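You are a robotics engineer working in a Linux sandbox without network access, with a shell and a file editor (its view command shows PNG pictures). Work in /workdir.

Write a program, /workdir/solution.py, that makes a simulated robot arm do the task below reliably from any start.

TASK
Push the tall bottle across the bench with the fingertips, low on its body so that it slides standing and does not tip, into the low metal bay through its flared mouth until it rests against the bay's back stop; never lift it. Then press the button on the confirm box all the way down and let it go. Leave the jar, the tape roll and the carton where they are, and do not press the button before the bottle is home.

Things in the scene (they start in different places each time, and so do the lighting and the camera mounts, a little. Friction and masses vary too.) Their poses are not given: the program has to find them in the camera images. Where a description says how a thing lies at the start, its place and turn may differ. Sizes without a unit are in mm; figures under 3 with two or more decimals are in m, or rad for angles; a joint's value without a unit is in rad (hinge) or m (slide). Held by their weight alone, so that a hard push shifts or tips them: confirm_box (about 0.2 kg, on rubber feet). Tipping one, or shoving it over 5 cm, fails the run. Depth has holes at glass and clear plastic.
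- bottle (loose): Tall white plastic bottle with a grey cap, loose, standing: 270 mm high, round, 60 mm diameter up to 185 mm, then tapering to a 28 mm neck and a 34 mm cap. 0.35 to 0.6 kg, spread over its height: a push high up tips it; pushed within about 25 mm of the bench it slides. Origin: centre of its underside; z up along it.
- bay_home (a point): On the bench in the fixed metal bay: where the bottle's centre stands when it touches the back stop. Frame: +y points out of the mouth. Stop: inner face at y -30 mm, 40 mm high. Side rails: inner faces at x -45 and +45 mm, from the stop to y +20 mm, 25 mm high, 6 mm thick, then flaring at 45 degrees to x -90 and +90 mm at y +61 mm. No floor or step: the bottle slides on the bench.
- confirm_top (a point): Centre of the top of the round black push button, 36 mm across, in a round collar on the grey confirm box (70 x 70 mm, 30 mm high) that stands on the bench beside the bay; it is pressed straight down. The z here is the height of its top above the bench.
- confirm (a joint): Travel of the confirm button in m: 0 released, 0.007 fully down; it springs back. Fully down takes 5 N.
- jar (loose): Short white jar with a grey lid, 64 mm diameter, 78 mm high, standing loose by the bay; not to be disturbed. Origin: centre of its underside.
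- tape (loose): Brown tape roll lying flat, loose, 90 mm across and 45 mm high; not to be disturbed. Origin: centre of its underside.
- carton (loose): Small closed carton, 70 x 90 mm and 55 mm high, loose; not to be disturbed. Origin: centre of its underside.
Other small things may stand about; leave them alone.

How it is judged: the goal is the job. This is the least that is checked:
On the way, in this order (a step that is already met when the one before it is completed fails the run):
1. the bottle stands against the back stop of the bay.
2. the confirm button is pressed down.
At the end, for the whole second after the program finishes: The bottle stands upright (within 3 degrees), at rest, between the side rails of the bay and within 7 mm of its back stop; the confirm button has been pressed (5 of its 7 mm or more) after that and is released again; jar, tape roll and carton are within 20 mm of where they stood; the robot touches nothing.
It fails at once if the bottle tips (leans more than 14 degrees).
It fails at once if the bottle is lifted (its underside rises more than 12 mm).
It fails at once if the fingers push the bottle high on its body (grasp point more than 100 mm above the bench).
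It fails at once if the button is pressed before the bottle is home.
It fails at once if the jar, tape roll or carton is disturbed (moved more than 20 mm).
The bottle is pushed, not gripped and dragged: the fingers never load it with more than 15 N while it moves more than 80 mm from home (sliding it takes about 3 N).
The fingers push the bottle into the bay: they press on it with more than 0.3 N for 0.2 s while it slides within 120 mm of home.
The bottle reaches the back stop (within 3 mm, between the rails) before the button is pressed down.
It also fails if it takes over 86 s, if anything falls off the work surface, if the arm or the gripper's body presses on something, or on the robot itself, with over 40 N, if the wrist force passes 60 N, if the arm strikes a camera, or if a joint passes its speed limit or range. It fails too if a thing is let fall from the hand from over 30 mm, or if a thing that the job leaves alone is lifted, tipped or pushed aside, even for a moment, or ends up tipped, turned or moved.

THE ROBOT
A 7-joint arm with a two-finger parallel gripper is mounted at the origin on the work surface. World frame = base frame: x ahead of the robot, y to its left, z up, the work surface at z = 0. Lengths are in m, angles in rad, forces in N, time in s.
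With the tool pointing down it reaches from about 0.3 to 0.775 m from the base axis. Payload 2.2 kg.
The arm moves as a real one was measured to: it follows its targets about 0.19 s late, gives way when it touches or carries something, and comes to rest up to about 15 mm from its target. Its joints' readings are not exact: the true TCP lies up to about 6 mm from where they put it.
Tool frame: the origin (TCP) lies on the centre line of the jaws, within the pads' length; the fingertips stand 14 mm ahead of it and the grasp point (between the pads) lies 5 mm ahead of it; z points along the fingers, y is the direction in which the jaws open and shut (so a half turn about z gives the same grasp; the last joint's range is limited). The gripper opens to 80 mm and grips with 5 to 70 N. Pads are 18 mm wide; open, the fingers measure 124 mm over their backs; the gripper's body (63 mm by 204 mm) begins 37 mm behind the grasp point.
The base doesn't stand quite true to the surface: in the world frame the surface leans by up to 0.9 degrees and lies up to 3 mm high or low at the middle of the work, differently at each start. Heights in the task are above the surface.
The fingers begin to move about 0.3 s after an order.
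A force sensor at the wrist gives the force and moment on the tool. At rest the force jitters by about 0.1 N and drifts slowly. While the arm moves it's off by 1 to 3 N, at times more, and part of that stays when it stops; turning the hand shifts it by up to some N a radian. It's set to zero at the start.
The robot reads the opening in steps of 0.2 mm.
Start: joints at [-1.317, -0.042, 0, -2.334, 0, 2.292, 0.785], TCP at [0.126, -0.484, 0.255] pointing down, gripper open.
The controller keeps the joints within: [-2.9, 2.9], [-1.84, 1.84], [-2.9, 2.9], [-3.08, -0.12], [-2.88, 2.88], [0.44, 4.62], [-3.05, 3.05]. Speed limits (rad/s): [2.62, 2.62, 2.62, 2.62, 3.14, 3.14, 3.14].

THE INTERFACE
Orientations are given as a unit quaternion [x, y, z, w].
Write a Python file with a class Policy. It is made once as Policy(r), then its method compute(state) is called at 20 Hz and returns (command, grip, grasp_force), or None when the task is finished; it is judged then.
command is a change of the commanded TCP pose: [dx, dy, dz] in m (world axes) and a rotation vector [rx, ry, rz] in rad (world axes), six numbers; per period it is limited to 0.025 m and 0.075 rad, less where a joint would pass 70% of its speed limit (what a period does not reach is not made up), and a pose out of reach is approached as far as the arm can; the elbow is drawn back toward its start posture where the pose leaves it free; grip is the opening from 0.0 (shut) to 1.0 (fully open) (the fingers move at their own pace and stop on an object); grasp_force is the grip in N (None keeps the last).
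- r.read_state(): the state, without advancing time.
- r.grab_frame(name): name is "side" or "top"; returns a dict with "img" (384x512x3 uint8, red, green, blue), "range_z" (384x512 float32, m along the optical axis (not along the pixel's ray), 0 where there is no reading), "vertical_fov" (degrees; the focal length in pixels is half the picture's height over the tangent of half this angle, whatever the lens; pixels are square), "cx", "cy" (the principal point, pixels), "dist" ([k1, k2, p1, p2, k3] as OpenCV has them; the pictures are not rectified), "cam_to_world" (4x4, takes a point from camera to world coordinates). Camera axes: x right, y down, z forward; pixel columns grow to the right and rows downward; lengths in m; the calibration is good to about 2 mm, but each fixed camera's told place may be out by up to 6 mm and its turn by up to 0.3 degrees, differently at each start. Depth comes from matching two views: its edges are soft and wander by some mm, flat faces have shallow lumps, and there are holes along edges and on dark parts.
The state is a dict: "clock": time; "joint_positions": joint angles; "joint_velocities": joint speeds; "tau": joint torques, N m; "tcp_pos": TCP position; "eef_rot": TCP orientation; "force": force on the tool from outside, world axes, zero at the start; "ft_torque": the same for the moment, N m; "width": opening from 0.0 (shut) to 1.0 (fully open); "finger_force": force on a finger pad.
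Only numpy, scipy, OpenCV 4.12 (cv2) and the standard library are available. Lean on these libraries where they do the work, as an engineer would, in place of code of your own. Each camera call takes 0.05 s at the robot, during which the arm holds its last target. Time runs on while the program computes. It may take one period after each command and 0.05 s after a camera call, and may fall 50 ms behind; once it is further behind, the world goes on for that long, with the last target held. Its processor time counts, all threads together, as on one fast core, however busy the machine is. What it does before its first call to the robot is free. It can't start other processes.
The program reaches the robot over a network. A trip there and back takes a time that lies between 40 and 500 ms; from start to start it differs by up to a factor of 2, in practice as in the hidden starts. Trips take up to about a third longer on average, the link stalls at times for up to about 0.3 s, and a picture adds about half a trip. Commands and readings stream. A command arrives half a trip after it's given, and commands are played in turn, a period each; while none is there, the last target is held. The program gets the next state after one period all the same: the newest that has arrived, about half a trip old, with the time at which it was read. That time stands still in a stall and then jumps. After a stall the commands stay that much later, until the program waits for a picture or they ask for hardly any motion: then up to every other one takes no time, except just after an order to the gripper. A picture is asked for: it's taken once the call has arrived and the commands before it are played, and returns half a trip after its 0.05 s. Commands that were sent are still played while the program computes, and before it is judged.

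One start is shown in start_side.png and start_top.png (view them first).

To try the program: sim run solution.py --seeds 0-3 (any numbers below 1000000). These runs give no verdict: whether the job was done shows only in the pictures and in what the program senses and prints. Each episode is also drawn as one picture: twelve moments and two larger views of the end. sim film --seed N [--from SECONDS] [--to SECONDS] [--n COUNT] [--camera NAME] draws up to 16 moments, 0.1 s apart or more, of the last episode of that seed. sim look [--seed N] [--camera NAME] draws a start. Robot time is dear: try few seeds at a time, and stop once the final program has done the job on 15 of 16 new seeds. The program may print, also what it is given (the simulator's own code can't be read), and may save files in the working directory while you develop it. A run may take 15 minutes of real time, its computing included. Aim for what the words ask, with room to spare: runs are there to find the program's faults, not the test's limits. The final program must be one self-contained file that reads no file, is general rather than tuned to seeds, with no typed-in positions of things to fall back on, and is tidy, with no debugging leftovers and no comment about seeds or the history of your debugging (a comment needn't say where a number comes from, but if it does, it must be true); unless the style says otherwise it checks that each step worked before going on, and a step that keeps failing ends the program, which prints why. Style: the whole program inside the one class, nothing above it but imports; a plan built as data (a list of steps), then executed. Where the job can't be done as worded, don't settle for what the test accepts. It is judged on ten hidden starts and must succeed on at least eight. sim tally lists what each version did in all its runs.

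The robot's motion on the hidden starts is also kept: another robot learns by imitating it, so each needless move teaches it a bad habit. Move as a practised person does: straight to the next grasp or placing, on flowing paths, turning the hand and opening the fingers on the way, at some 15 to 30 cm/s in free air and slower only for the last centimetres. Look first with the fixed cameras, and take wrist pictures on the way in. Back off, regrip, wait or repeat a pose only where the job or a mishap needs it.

View /workdir/start_side.png

View /workdir/start_top.png

```bash
cd /workdir; ls -la; sim --help; sim run --help; sim look --help; sim film --help; python3 -c "import matplotlib"; nproc
```

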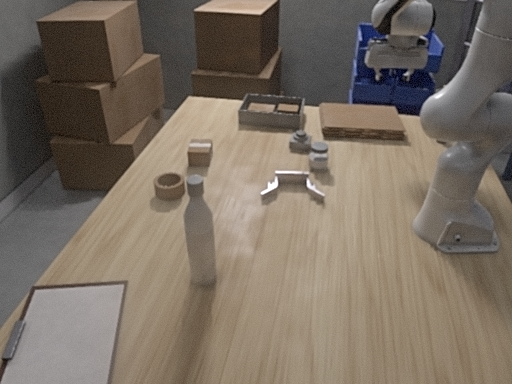

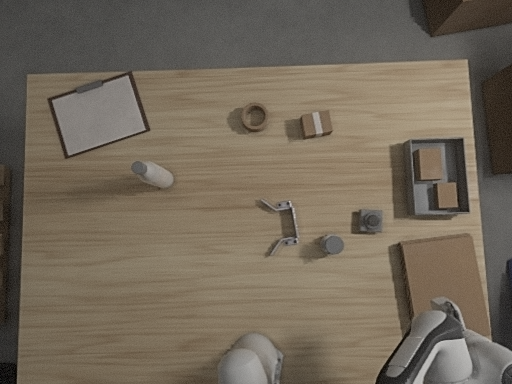

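```text
total 572
drwxr-xr-x  3 agent agent   4096 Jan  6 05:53 .
drwxr-xr-x 23 root  root    4096 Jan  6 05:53 ..
drwxr-xr-x  2 agent agent   4096 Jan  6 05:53 pics
-rw-r--r--  1 agent agent 287614 Jan  1  1970 start_side.png
-rw-r--r--  1 agent agent 282288 Jan  1  1970 start_top.png
usage: sim [-h] {run,look,film,tally} ...

positional arguments:
  {run,look,film,tally}

options:
  -h, --help            show this help message and exit
usage: sim run [-h] [--seeds SEEDS] [--film] program

positional arguments:
  program

options:
  -h, --help     show this help message and exit
  --seeds SEEDS
  --film
usage: sim look [-h] [--seed SEED] [--camera CAMERA]

options:
  -h, --help       show this help message and exit
  --seed SEED
  --camera CAMERA
usage: sim film [-h] [--seed SEED] [--from START] [--to STOP] [--n N]
                [--camera CAMERA]

options:
  -h, --help       show this help message and exit
  --seed SEED
  --from START
  --to STOP
  --n N
  --camera CAMERA
4
Traceback (most recent call last):
  File "<string>", line 1, in <module>
    import matplotlib
ModuleNotFoundError: No module named 'matplotlib'
```

```bash
cd /workdir; mkdir -p data; cat > cap.py <<'E'
import numpy as np, pickle, os, time
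class Policy:
    def __init__(s,r):
        s.r=r
    def compute(s,st):
        d={'st':st}
        for k in range(2):
            for n in ('top','side'):
                d[n+str(k)]=s.r.grab_frame(n)
                print(n,s.r.read_state()['clock'])
        i=len(os.listdir('/workdir/data'))
        pickle.dump(d,open('/workdir/data/%d_%d.pkl'%(time.time()*1000,os.getpid()),'wb'))
        print(st)
        for n in ('top0','side0'):
            print({k:v for k,v in d[n].items() if k not in('img','range_z')})
        return None
E
sim run cap.py --seeds 0-7 | head -150; ls data pics
```

```text
seed 0: ran (2.29 s)
  peaks (forces smoothed over 0.04 s; joint_speed as a share of its limit): {'wrist_N': 0.05, 'joint_speed': 0.0}
  printed:
    top 0.1833
    side 0.4333
    top 0.675
    side 0.925
    {'clock': 0.0, 'joint_positions': array([-1.31712797e+00, -4.17288860e-02,  1.53593287e-04, -2.33700057e+00,
           -3.01547226e-08,  2.29227383e+00,  7.85452931e-01]), 'joint_velocities': array([-8.50905079e-04, -6.83137802e-04, -6.88065539e-04, -7.20828107e-05,
            4.17689039e-04,  1.22006402e-03,  1.43926110e-04]), 'tau': array([ -0.06739294, -26.66305955,  -0.0890121 ,  21.29527312,
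             0.47164542,   2.42773119,   0.08404781]), 'tcp_pos': array([ 0.12526645, -0.48287901,  0.25359038]), 'eef_rot': array([ 0.79090082, -0.61194252, -0.00118752, -0.00091465]), 'force': array([0., 0., 0.]), 'ft_torque': array([-0.00161771, -0.0010464 , -0.0024333 ]), 'finger_force': 0.0, 'width': 0.9987577639751553}
    {'vertical_fov': 54.48652404720494, 'cx': 256.85108960961315, 'cy': 187.59438243942412, 'dist': array([0.01446381, 0.        , 0.        , 0.        , 0.        ]), 'cam_to_world': array([[ 0.01108753, -0.99611438,  0.08736827,  0.41109302],
           [-0.99989846, -0.01026244,  0.0098873 , -0.05643265],
           [-0.00895227, -0.08746903, -0.99612701,  1.23041154],
           [ 0.        ,  0.        ,  0.        ,  1.        ]])}
    {'vertical_fov': 50.0268527746952, 'cx': 259.0862754599552, 'cy': 188.1457565653036, 'dist': array([-0.09406975,  0.        ,  0.        ,  0.        ,  0.        ]), 'cam_to_world': array([[-0.97753957, -0.11392485,  0.1773063 ,  0.31018022],
           [-0.2106878 ,  0.54902183, -0.80881746,  0.89199071],
           [-0.00520062, -0.82800734, -0.56069314,  0.71259193],
           [ 0.        ,  0.        ,  0.        ,  1.        ]])}
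seed 1: ran (2.14 s)
  peaks (forces smoothed over 0.04 s; joint_speed as a share of its limit): {'wrist_N': 0.06, 'joint_speed': 0.0}
  printed:
    top 0.1583
    side 0.3667
    top 0.5833
    side 0.7917
    {'clock': 0.0, 'joint_positions': array([-1.31709397e+00, -4.17072779e-02,  1.06316061e-04, -2.33704036e+00,
            9.57936135e-06,  2.29236385e+00,  7.85385750e-01]), 'joint_velocities': array([-0.00068058, -0.00029091,  0.00083932,  0.0004466 ,  0.00023316,
            0.00044042,  0.0006815 ]), 'tau': array([  0.31919612, -26.76849942,   0.31680074,  21.26093638,
             0.48504448,   2.42574243,   0.08368492]), 'tcp_pos': array([ 0.12526135, -0.48288132,  0.25357037]), 'eef_rot': array([ 0.7909154 , -0.61192371, -0.00117336, -0.00090957]), 'force': array([0., 0., 0.]), 'ft_torque': array([ 0.0024012 , -0.00549384,  0.00162541]), 'finger_force': 0.0, 'width': 0.9987577639751553}
    {'vertical_fov': 54.48652404720494, 'cx': 256.85108960961315, 'cy': 187.59438243942412, 'dist': array([0.01446381, 0.        , 0.        , 0.        , 0.        ]), 'cam_to_world': array([[ 0.01461603, -0.99681252,  0.07842935,  0.42515958],
           [-0.99956473, -0.01657652, -0.02440433, -0.02449019],
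           [ 0.02562663, -0.07803851, -0.99662092,  1.21074018],
           [ 0.        ,  0.        ,  0.        ,  1.        ]])}
    {'vertical_fov': 50.0268527746952, 'cx': 259.0862754599552, 'cy': 188.1457565653036, 'dist': array([-0.09406975,  0.        ,  0.        ,  0.        ,  0.        ]), 'cam_to_world': array([[-0.98365403, -0.10740845,  0.1445274 ,  0.33514817],
           [-0.17975791,  0.53858541, -0.82317243,  0.89591568],
           [ 0.01057532, -0.83569683, -0.54908923,  0.69924681],
           [ 0.        ,  0.        ,  0.        ,  1.        ]])}
seed 2: ran (2.39 s)
  peaks (forces smoothed over 0.04 s; joint_speed as a share of its limit): {'wrist_N': 0.06, 'joint_speed': 0.0}
  printed:
    top 0.1917
    side 0.475
    top 0.7417
    side 1.0167
    {'clock': 0.0, 'joint_positions': array([-1.31704858e+00, -4.16945146e-02,  1.28176997e-04, -2.33700215e+00,
           -2.72915365e-05,  2.29239074e+00,  7.85408343e-01]), 'joint_velocities': array([ 4.60116209e-04,  3.35967690e-04,  3.75688315e-04, -1.37812644e-03,
           -2.41677406e-04,  8.76878354e-05,  8.62295005e-04]), 'tau': array([ -0.15837619, -26.63222594,  -0.20597505,  21.30781337,
             0.47977403,   2.4316283 ,   0.05869516]), 'tcp_pos': array([ 0.12529527, -0.48289293,  0.25358277]), 'eef_rot': array([ 0.79093655, -0.61189643, -0.00116144, -0.00088221]), 'force': array([0., 0., 0.]), 'ft_torque': array([ 0.00060473,  0.00315494, -0.0017183 ]), 'finger_force': 0.0, 'width': 0.9987577639751553}
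    {'vertical_fov': 54.48652404720494, 'cx': 256.85108960961315, 'cy': 187.59438243942412, 'dist': array([0.01446381, 0.        , 0.        , 0.        , 0.        ]), 'cam_to_world': array([[ 2.45087619e-03, -9.96245460e-01,  8.65388719e-02,
             4.04745593e-01],
           [-9.99167009e-01,  1.08546536e-03,  4.07935126e-02,
            -6.67407385e-02],
           [-4.07342867e-02, -8.65667657e-02, -9.95412936e-01,
             1.20984463e+00],
           [ 0.00000000e+00,  0.00000000e+00,  0.00000000e+00,
             1.00000000e+00]])}
    {'vertical_fov': 50.0268527746952, 'cx': 259.0862754599552, 'cy': 188.1457565653036, 'dist': array([-0.09406975,  0.        ,  0.        ,  0.        ,  0.        ]), 'cam_to_world': array([[-0.97557187, -0.12944893,  0.17748942,  0.30959627],
           [-0.21946779,  0.53876299, -0.81336851,  0.89886052],
           [ 0.00966495, -0.83245265, -0.55401189,  0.71467937],
           [ 0.        ,  0.        ,  0.        ,  1.        ]])}
seed 3: ran (1.99 s)
  peaks (forces smoothed over 0.04 s; joint_speed as a share of its limit): {'wrist_N': 0.08, 'joint_speed': 0.0}
  printed:
    top 0.1333
    side 0.3083
    top 0.475
    side 0.65
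    {'clock': 0.0, 'joint_positions': array([-1.31705233e+00, -4.17164314e-02,  9.43041579e-05, -2.33701718e+00,
            5.50796256e-05,  2.29234533e+00,  7.85419186e-01]), 'joint_velocities': array([ 1.99186121e-05,  1.31103068e-04, -2.14975492e-04, -5.76991890e-04,
            2.16839276e-04, -6.73785622e-04, -4.37586082e-05]), 'tau': array([ -0.40553008, -26.82089272,  -0.47332854,  21.18925686,
             0.47925828,   2.42994168,   0.08943797]), 'tcp_pos': array([ 0.12528148, -0.48288246,  0.25358328]), 'eef_rot': array([ 0.79090503, -0.61193713, -0.00115733, -0.00091899]), 'force': array([0., 0., 0.]), 'ft_torque': array([-0.00159811, -0.00222165, -0.0033973 ]), 'finger_force': 0.0, 'width': 0.9987577639751553}
    {'vertical_fov': 54.48652404720494, 'cx': 256.85108960961315, 'cy': 187.59438243942412, 'dist': array([0.01446381, 0.        , 0.        , 0.        , 0.        ]), 'cam_to_world': array([[ 0.01504314, -0.99792319,  0.06263389,  0.41836431],
           [-0.99984344, -0.01442929,  0.01024145, -0.06302067],
           [-0.00931642, -0.06277815, -0.99798402,  1.24012284],
           [ 0.        ,  0.        ,  0.        ,  1.        ]])}
    {'vertical_fov': 50.0268527746952, 'cx': 259.0862754599552, 'cy': 188.1457565653036, 'dist': array([-0.09406975,  0.        ,  0.        ,  0.        ,  0.        ]), 'cam_to_world': array([[-0.98076366, -0.10579743,  0.16404129,  0.31707651],
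           [-0.19514222,  0.55168133, -0.81090519,  0.90541801],
           [-0.00470683, -0.82731772, -0.56171455,  0.69374124],
           [ 0.        ,  0.        ,  0.        ,  1.        ]])}
seed 4: ran (2.02 s)
  peaks (forces smoothed over 0.04 s; joint_speed as a share of its limit): {'wrist_N': 0.06, 'joint_speed': 0.0}
  printed:
    top 0.1417
    side 0.325
    top 0.5
    side 0.6833
    {'clock': 0.0, 'joint_positions': array([-1.31708622e+00, -4.17103976e-02,  1.18586466e-04, -2.33698982e+00,
            1.65940601e-05,  2.29234339e+00,  7.85345509e-01]), 'joint_velocities': array([-2.48641932e-04, -9.38572769e-04, -3.64617519e-04, -1.84702746e-05,
            6.88130129e-04,  1.43843144e-04, -8.75669085e-05]), 'tau': array([  0.24553633, -26.86954776,   0.20403211,  21.20921535,
             0.45930786,   2.44472871,   0.05314885]), 'tcp_pos': array([ 0.12527569, -0.48289432,  0.25359185]), 'eef_rot': array([ 0.79093243, -0.61190174, -0.00115877, -0.0009013 ]), 'force': array([0., 0., 0.]), 'ft_torque': array([ 0.0063102 , -0.00453225,  0.00677643]), 'finger_force': 0.0, 'width': 0.9987577639751553}
    {'vertical_fov': 54.48652404720494, 'cx': 256.85108960961315, 'cy': 187.59438243942412, 'dist': array([0.01446381, 0.        , 0.        , 0.        , 0.        ]), 'cam_to_world': array([[-2.72882860e-02, -9.96608386e-01,  7.76342372e-02,
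             4.37710089e-01],
           [-9.99627582e-01,  2.71888878e-02, -2.33723858e-03,
            -5.13898120e-02],
           [ 2.18522999e-04, -7.76691040e-02, -9.96979169e-01,
             1.23721274e+00],
           [ 0.00000000e+00,  0.00000000e+00,  0.00000000e+00,
             1.00000000e+00]])}
    {'vertical_fov': 50.0268527746952, 'cx': 259.0862754599552, 'cy': 188.1457565653036, 'dist': array([-0.09406975,  0.        ,  0.        ,  0.        ,  0.        ]), 'cam_to_world': array([[-0.97459628, -0.1216442 ,  0.18805528,  0.30915718],
           [-0.22395387,  0.53904705, -0.81195625,  0.9086703 ],
           [-0.00260088, -0.83344524, -0.55259593,  0.69829866],
           [ 0.        ,  0.        ,  0.        ,  1.        ]])}
seed 5: ran (2.08 s)
  peaks (forces smoothed over 0.04 s; joint_speed as a share of its limit): {'wrist_N': 0.05, 'joint_speed': 0.0}
  printed:
    top 0.15
    side 0.3417
    top 0.5417
    side 0.7333
    {'clock': 0.0, 'joint_positions': array([-1.31707882e+00, -4.17246080e-02,  1.09807890e-04, -2.33705386e+00,
            2.30295029e-05,  2.29230107e+00,  7.85335300e-01]), 'joint_velocities': array([-4.45917775e-04, -6.25042424e-04,  6.57453721e-05,  1.88616200e-04,
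            4.92737574e-04, -1.14117578e-03, -5.87943234e-04]), 'tau': array([ -0.084789  , -26.58620616,  -0.12317237,  21.30855279,
             0.4647795 ,   2.43113359,   0.09348434]), 'tcp_pos': array([ 0.12526734, -0.48286228,  0.25356773]), 'eef_rot': array([ 0.79093378, -0.61189988, -0.00119361, -0.00093155]), 'force': array([0., 0., 0.]), 'ft_torque': array([-0.00053328,  0.00142743,  0.00228819]), 'finger_force': 0.0, 'width': 0.9987577639751553}
    {'vertical_fov': 54.48652404720494, 'cx': 256.85108960961315, 'cy': 187.59438243942412, 'dist': array([0.01446381, 0.        , 0.        , 0.        , 0.        ]), 'cam_to_world': array([[-0.00690799, -0.99695689,  0.07764819,  0.41431765],
           [-0.99995132,  0.00743409,  0.00648842, -0.06242182],
           [-0.00704592, -0.07759959, -0.99695971,  1.2401274 ],
           [ 0.        ,  0.        ,  0.        ,  1.        ]])}
    {'vertical_fov': 50.0268527746952, 'cx': 259.0862754599552, 'cy': 188.1457565653036, 'dist': array([-0.09406975,  0.        ,  0.        ,  0.        ,  0.        ]), 'cam_to_world': array([[-0.98312729, -0.08996001,  0.15927312,  0.31662343],
           [-0.18207719,  0.56488185, -0.80483315,  0.88559693],
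           [-0.0175677 , -0.82025343, -0.57173043,  0.72734028],
           [ 0.        ,  0.        ,  0.        ,  1.        ]])}
seed 6: ran (2.3 s)
  peaks (forces smoothed over 0.04 s; joint_speed as a share of its limit): {'wrist_N': 0.05, 'joint_speed': 0.0}
  printed:
    top 0.1833
    side 0.4333
    top 0.6833
    side 0.9333
    {'clock': 0.0, 'joint_positions': array([-1.31713091e+00, -4.17424579e-02,  1.08564361e-04, -2.33702481e+00,
           -3.86205927e-05,  2.29238526e+00,  7.85394083e-01]), 'joint_velocities': array([ 5.23014227e-05, -1.88354254e-04, -2.63579698e-04,  7.74287496e-04,
            5.60904658e-04, -1.87656627e-04, -4.18941227e-04]), 'tau': array([  0.27236392, -26.70579168,   0.23320264,  21.26809267,
             0.44684426,   2.43553962,   0.06725952]), 'tcp_pos': array([ 0.12524347, -0.48289981,  0.25359647]), 'eef_rot': array([ 0.79091203, -0.61192815, -0.00115591, -0.00087318]), 'force': array([0., 0., 0.]), 'ft_torque': array([0.00277613, 0.00101026, 0.00128759]), 'finger_force': 0.0, 'width': 0.9987577639751553}
    {'vertical_fov': 54.48652404720494, 'cx': 256.85108960961315, 'cy': 187.59438243942412, 'dist': array([0.01446381, 0.        , 0.        , 0.        , 0.        ]), 'cam_to_world': array([[ 0.01857401, -0.99535232,  0.09449218,  0.41870669],
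           [-0.99977746, -0.01943534, -0.00820319, -0.04468971],
           [ 0.01000156, -0.09431879, -0.99549181,  1.21136282],
           [ 0.        ,  0.        ,  0.        ,  1.        ]])}
    {'vertical_fov': 50.0268527746952, 'cx': 259.0862754599552, 'cy': 188.1457565653036, 'dist': array([-0.09406975,  0.        ,  0.        ,  0.        ,  0.        ]), 'cam_to_world': array([[-0.97799907, -0.12035203,  0.17039134,  0.31892444],
           [-0.20852691,  0.54106306, -0.81471915,  0.91982089],
           [ 0.00586064, -0.83232575, -0.55425581,  0.6956401 ],
           [ 0.        ,  0.        ,  0.        ,  1.        ]])}
seed 7: ran (2.28 s)
  peaks (forces smoothed over 0.04 s; joint_speed as a share of its limit): {'wrist_N': 0.05, 'joint_speed': 0.0}
  printed:
    top 0.1833
    side 0.4333
    top 0.6667
    side 0.925
    {'clock': 0.0, 'joint_positions': array([-1.31711204e+00, -4.16921946e-02,  1.01264796e-04, -2.33707028e+00,
            1.67922689e-05,  2.29231189e+00,  7.85392232e-01]), 'joint_velocities': array([-2.98351597e-05, -1.01718253e-04,  8.51338917e-04,  2.31278352e-04,
data:
1799214846801_891.pkl
1799214846928_890.pkl
1799214847177_883.pkl
1799214847263_888.pkl
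1799214853912_1688.pkl
1799214853928_1686.pkl
1799214854462_1695.pkl
1799214854477_1692.pkl

pics:
```

```bash
cd /workdir; cat > v.py <<'E'
import pickle,glob,cv2,numpy as np
D=[pickle.load(open(f,'rb')) for f in sorted(glob.glob('data/*.pkl'))]
def cloud(f):
    z=f['range_z'];h,w=z.shape
    F=h/2/np.tan(np.radians(f['vertical_fov'])/2)
    K=np.array([[F,0,f['cx']],[0,F,f['cy']],[0,0,1]])
    u,v=np.meshgrid(np.arange(w),np.arange(h))
    n=cv2.undistortPoints(np.stack([u,v],-1).reshape(-1,1,2).astype(float),K,f['dist']).reshape(h,w,2)
    P=np.dstack([n*z[...,None],z]);T=f['cam_to_world']
    return P@T[:3,:3].T+T[:3,3], z>0
if __name__=='__main__':
  for n in('top0','side0'):
    im=[d[n]['img'][...,::-1] for d in D]
    cv2.imwrite(n+'.png',np.vstack([np.hstack(im[i:i+4]) for i in(0,4)]))
  o=[]
  for n in('top0','side0'):
    P,ok=cloud(D[0][n]);c=cv2.applyColorMap(np.clip((P[...,2]+.015)/.08*255,0,255).astype('u1'),cv2.COLORMAP_TURBO);c[~ok]=0
    o.append(np.hstack([D[0][n]['img'][...,::-1],c]))
  cv2.imwrite('d.png',cv2.resize(np.vstack(o),None,fx=2,fy=2,interpolation=cv2.INTER_NEAREST))
E
python3 v.py
```

View /workdir/top0.png

View /workdir/side0.png

View /workdir/d.png

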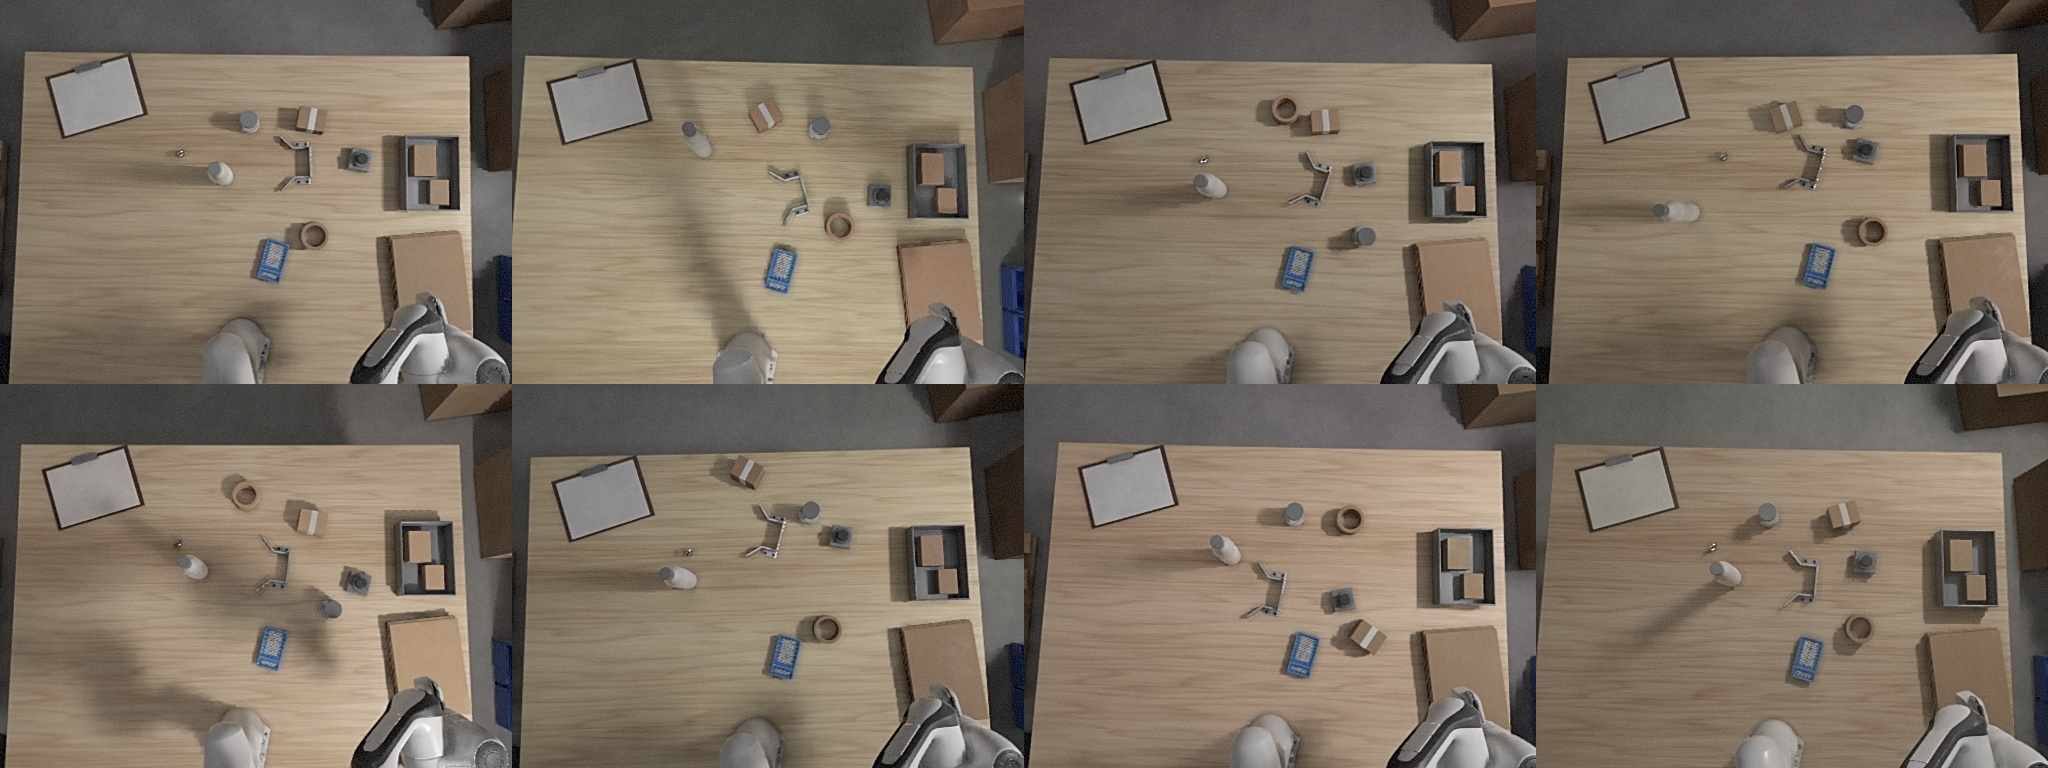

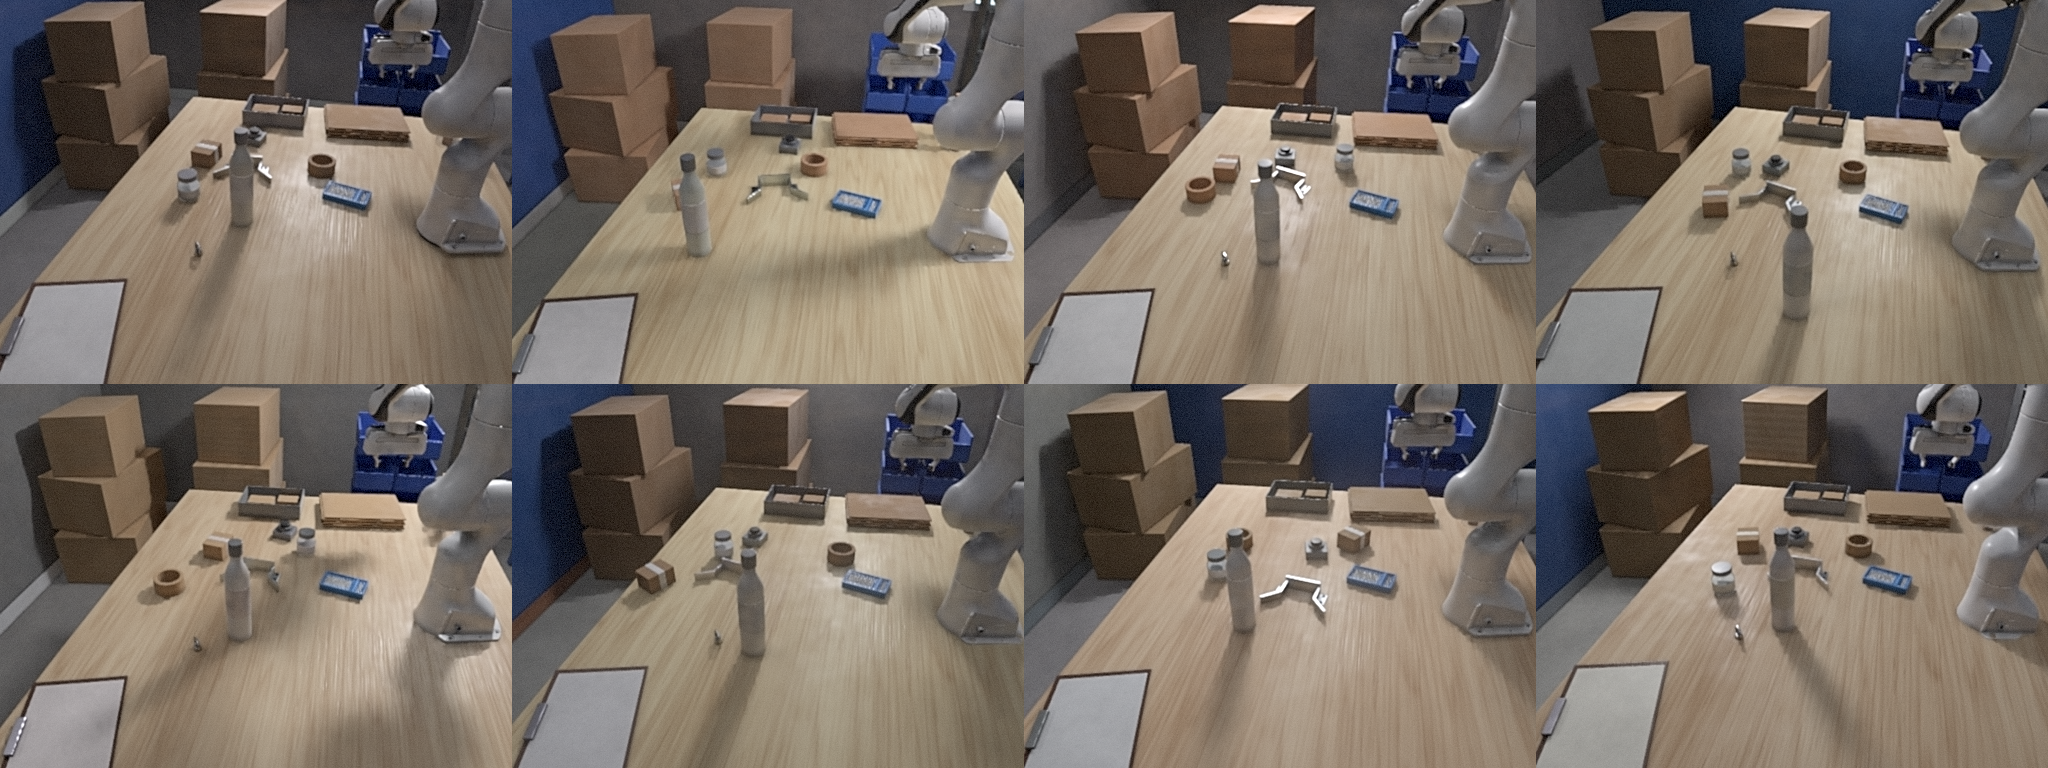

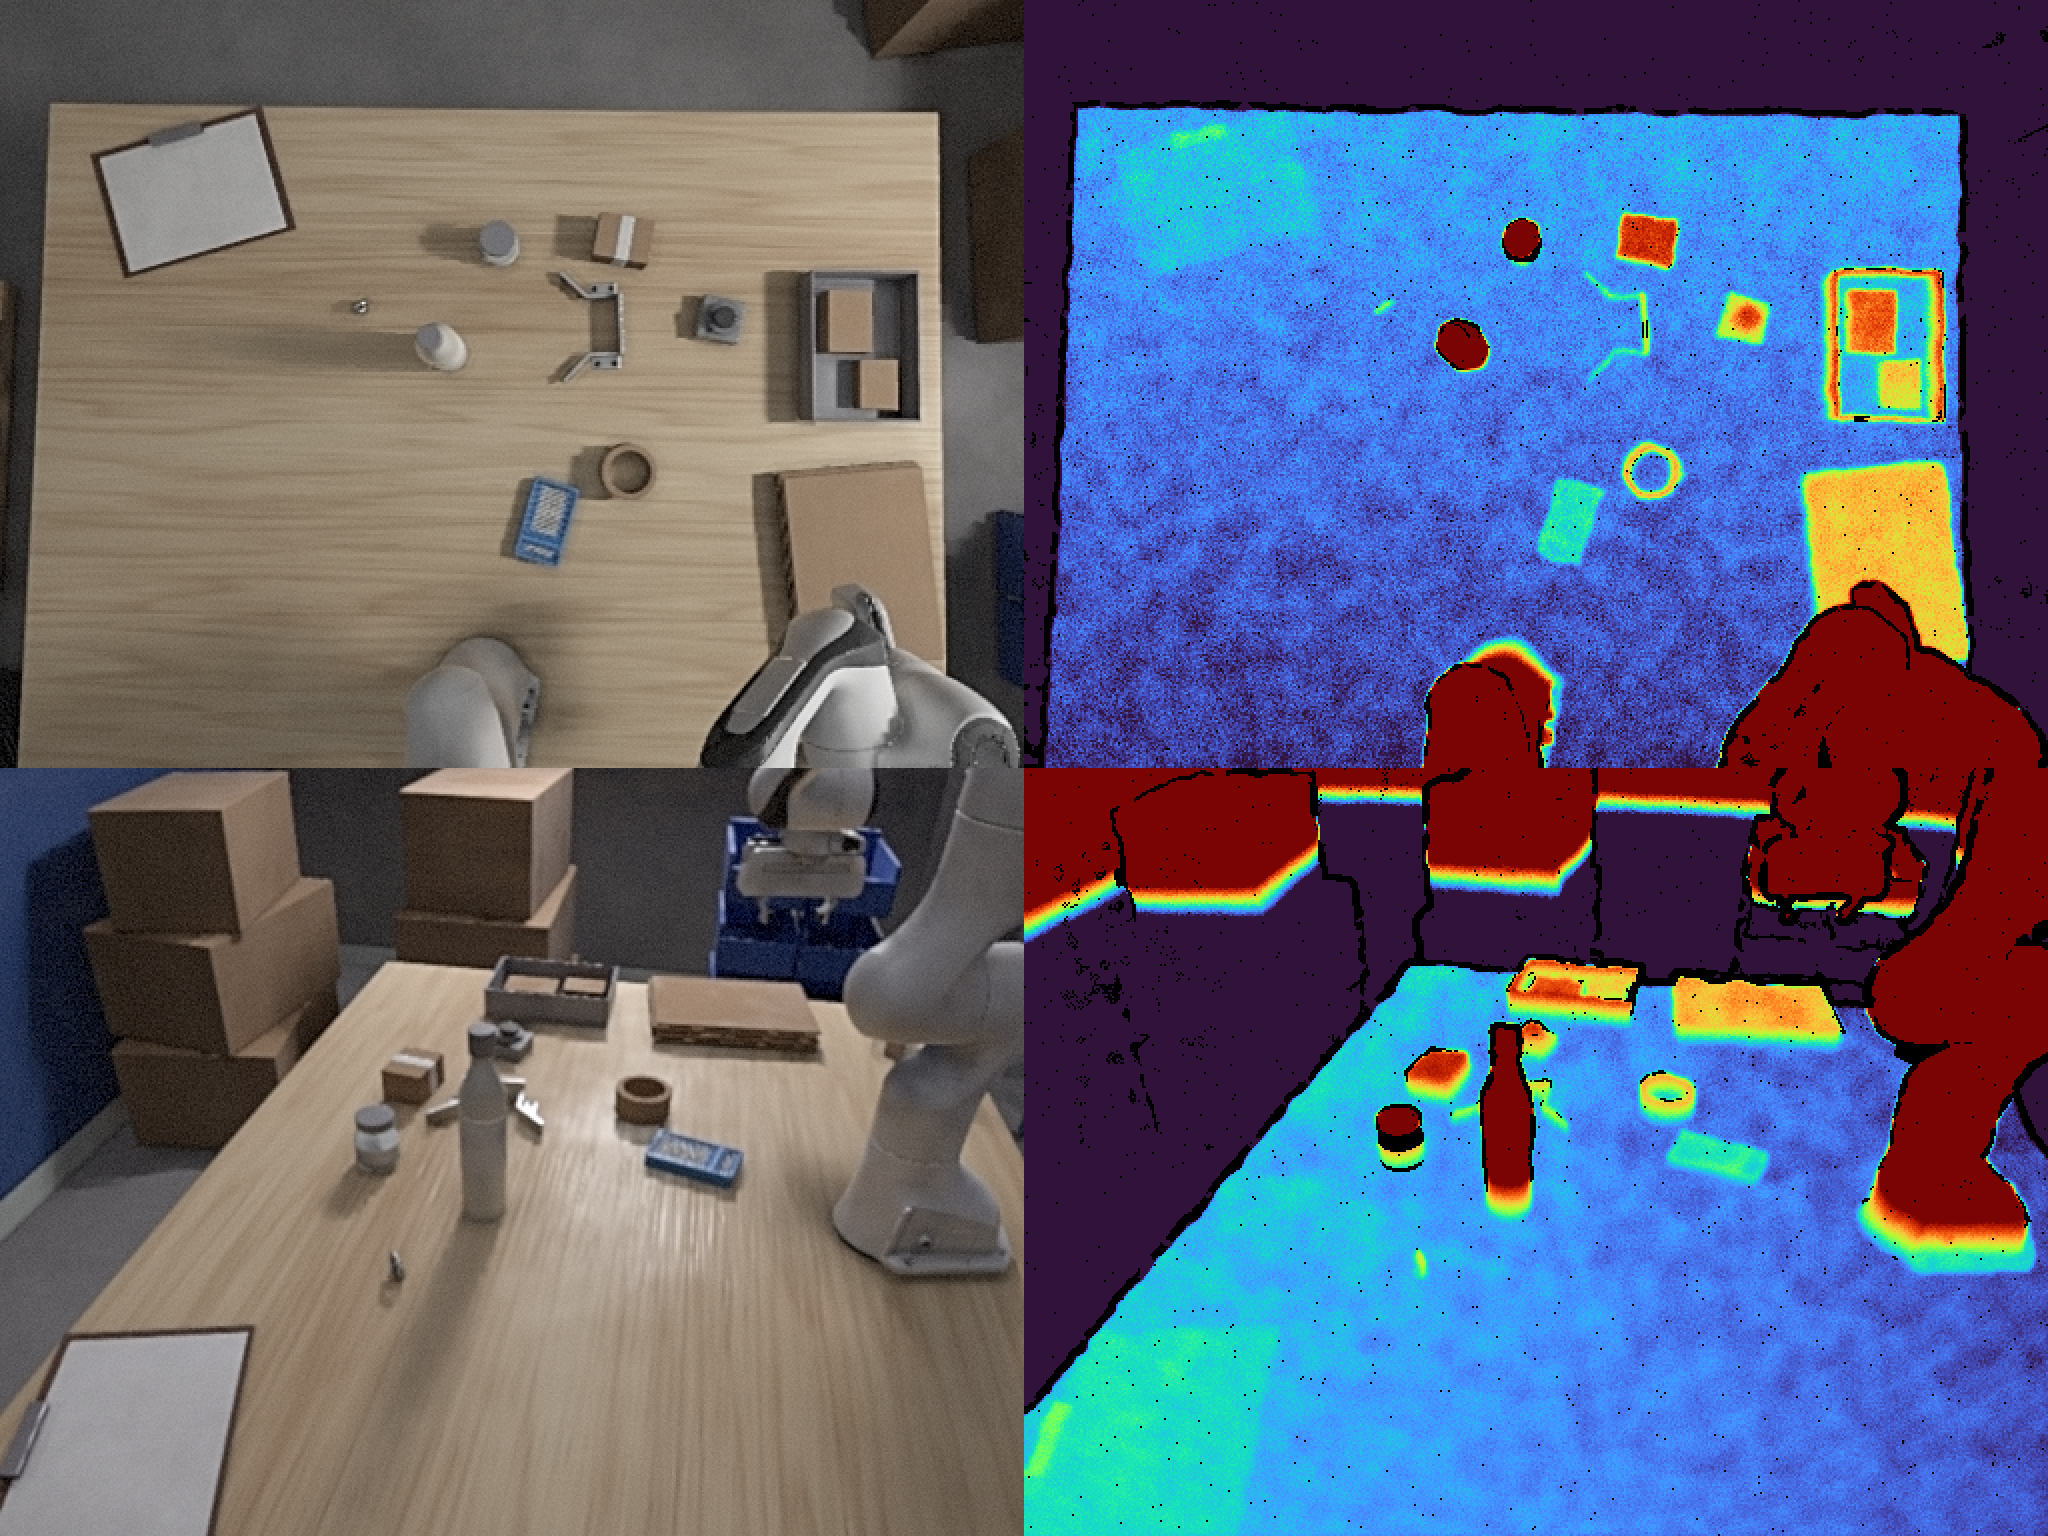

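```bash
cd /workdir; cat > v2.py <<'E'
from v import *
from scipy import ndimage as ni
def plane(P,ok):
    m=ok&(P[...,0]>.25)&(P[...,0]<.75)&(abs(P[...,1]-.05)<.4)&(abs(P[...,2])<.03)
    Q=P[m];A=np.c_[Q[:,0]-.5,Q[:,1],np.ones(len(Q))];k=np.ones(len(Q),bool)
    for t in(.01,.006,.005,.005):
        c=np.linalg.lstsq(A[k],Q[k,2],rcond=None)[0];k=abs(A@c-Q[:,2])<t
    return c,(A@c-Q[:,2])[k].std()
for d in D:
    print()
    for n in('top0','top1','side0','side1'):
        P,ok=cloud(d[n]);c,s=plane(P,ok)
        H=P[...,2]-(c[0]*(P[...,0]-.5)+c[1]*P[...,1]+c[2])
        w=ok&(P[...,0]>.25)&(P[...,0]<.8)&(abs(P[...,1])<.45)
        cap=P[w&(H>.262)&(H<.29)]
        m=w&(np.hypot(P[...,0]-.58,P[...,1]-.19)<.03)&(H>.008)&(H<.06)
        print(n,np.round(np.degrees(c[:2]),2),round(c[2]*1e3,1),round(s*1e3,1),'cap',np.round(cap.mean(0)*1e3,1),'thing',m.sum(), np.round(P[m].mean(0)*1e3) if m.any() else '',np.round(H[m].max()*1e3) if m.any() else '')
a=D[0]['top0']['img'][120:200,160:390,::-1];b=D[3]['side0']['img'][140:290,160:330,::-1]
c=D[2]['top0']['img'][130:210,160:390,::-1]
cv2.imwrite('z.png',np.vstack([cv2.resize(a,None,fx=6,fy=6,interpolation=cv2.INTER_CUBIC),cv2.resize(c,None,fx=6,fy=6,interpolation=cv2.INTER_CUBIC),cv2.resize(b,(1380,1218),interpolation=cv2.INTER_CUBIC)]))
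E
python3 v2.py
```

View /workdir/z.png

```text

top0 [ 0.76 -0.02] -2.5 2.3 cap [528.5  57.7 266.5] thing 11 [601. 206.  11.] 20.0
top1 [ 0.72 -0.01] -2.4 2.3 cap [528.1  57.2 267.1] thing 4 [603. 208.  14.] 18.0
side0 [0.98 0.08] 0.5 1.9 cap [528.2  76.2 266.7] thing 5 [606. 200.  13.] 14.0
side1 [0.94 0.07] 0.5 1.9 cap [527.3  75.1 266.7] thing 7 [600. 193.  13.] 17.0

top0 [-0.73  0.21] -6.3 2.3 cap [648.4 164.1 261.4] thing 0  
top1 [-0.73  0.23] -6.4 2.3 cap [648.7 163.  260.4] thing 0  
side0 [-0.89  0.01] -1.8 1.9 cap [650.8 163.1 263.6] thing 0  
side1 [-0.89 -0.02] -1.9 1.9 cap [649.7 162.4 263.3] thing 0  

top0 [-0.19  0.45] 3.7 2.3 cap [511.  161.7 272.3] thing 9 [565. 195.  28.] 41.0
top1 [-0.19  0.47] 3.5 2.3 cap [510.3 161.4 272.5] thing 11 [565. 195.  25.] 44.0
side0 [-0.2   0.58] -3.9 1.9 cap [506.2 170.  264.8] thing 11 [601. 206.  11.] 21.0
side1 [-0.23  0.58] -3.9 1.9 cap [507.2 169.7 265. ] thing 13 [602. 205.  13.] 23.0

top0 [0.19 0.67] 3.1 2.3 cap [429.7 309.3 273.7] thing 3 [586. 175.  14.] 8.0
top1 [0.23 0.67] 3.1 2.3 cap [430.3 309.7 273.9] thing 2 [602. 206.  15.] 10.0
side0 [0.39 0.74] -1.6 1.9 cap [428.7 321.2 269.7] thing 2 [605. 204.  11.] 11.0
side1 [0.4  0.73] -1.6 1.9 cap [427.9 320.1 269.8] thing 2 [606. 202.  12.] 12.0

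top0 [-0.01  0.72] -2.0 2.3 cap [517.2 133.8 269. ] thing 17 [575. 182.  21.] 46.0
top1 [0.   0.71] -2.0 2.3 cap [517.7 134.1 268.6] thing 15 [581. 199.  17.] 37.0
side0 [0.08 0.92] 0.1 1.9 cap [514.8 144.3 269.8] thing 9 [602. 204.  18.] 20.0
side1 [0.09 0.93] -0.1 1.9 cap [516.  144.9 269.7] thing 9 [599. 204.  15.] 14.0

top0 [-0.56 -0.08] -2.7 2.3 cap [514.8 214.5 264.7] thing 3 [605. 204.  11.] 18.0
top1 [-0.54 -0.11] -2.6 2.3 cap [514.9 215.1 264.6] thing 7 [603. 206.  10.] 21.0
side0 [-0.58  0.05] -1.5 1.9 cap [516.4 222.3 264.2] thing 19 [582. 200.  17.] 58.0
side1 [-0.64  0.01] -1.3 1.8 cap [517.1 222.2 264.3] thing 24 [575. 194.  15.] 48.0

top0 [0.57 0.61] -2.1 2.3 cap [566.8 134.3 269.2] thing 23 [573. 197.  24.] 54.0
top1 [0.55 0.63] -2.1 2.3 cap [567.  133.3 269.5] thing 12 [569. 195.  23.] 52.0
side0 [0.31 0.73] 2.5 1.9 cap [567.5 149.1 272.1] thing 199 [573. 172.  39.] 60.0
side1 [0.37 0.72] 2.7 1.9 cap [567.3 149.8 271.6] thing 187 [572. 171.  40.] 60.0

top0 [-0.54 -0.03] 5.6 2.3 cap [511.8 140.4 274.5] thing 11 [567. 191.  22.] 32.0
top1 [-0.52 -0.03] 5.5 2.3 cap [512.2 141.9 273.8] thing 14 [573. 188.  25.] 41.0
side0 [-0.39  0.19] 3.7 1.8 cap [511.5 154.6 272.7] thing 7 [603. 204.  16.] 17.0
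side1 [-0.42  0.15] 3.8 1.9 cap [512.4 154.  272.4] thing 4 [604. 205.  16.] 17.0
```

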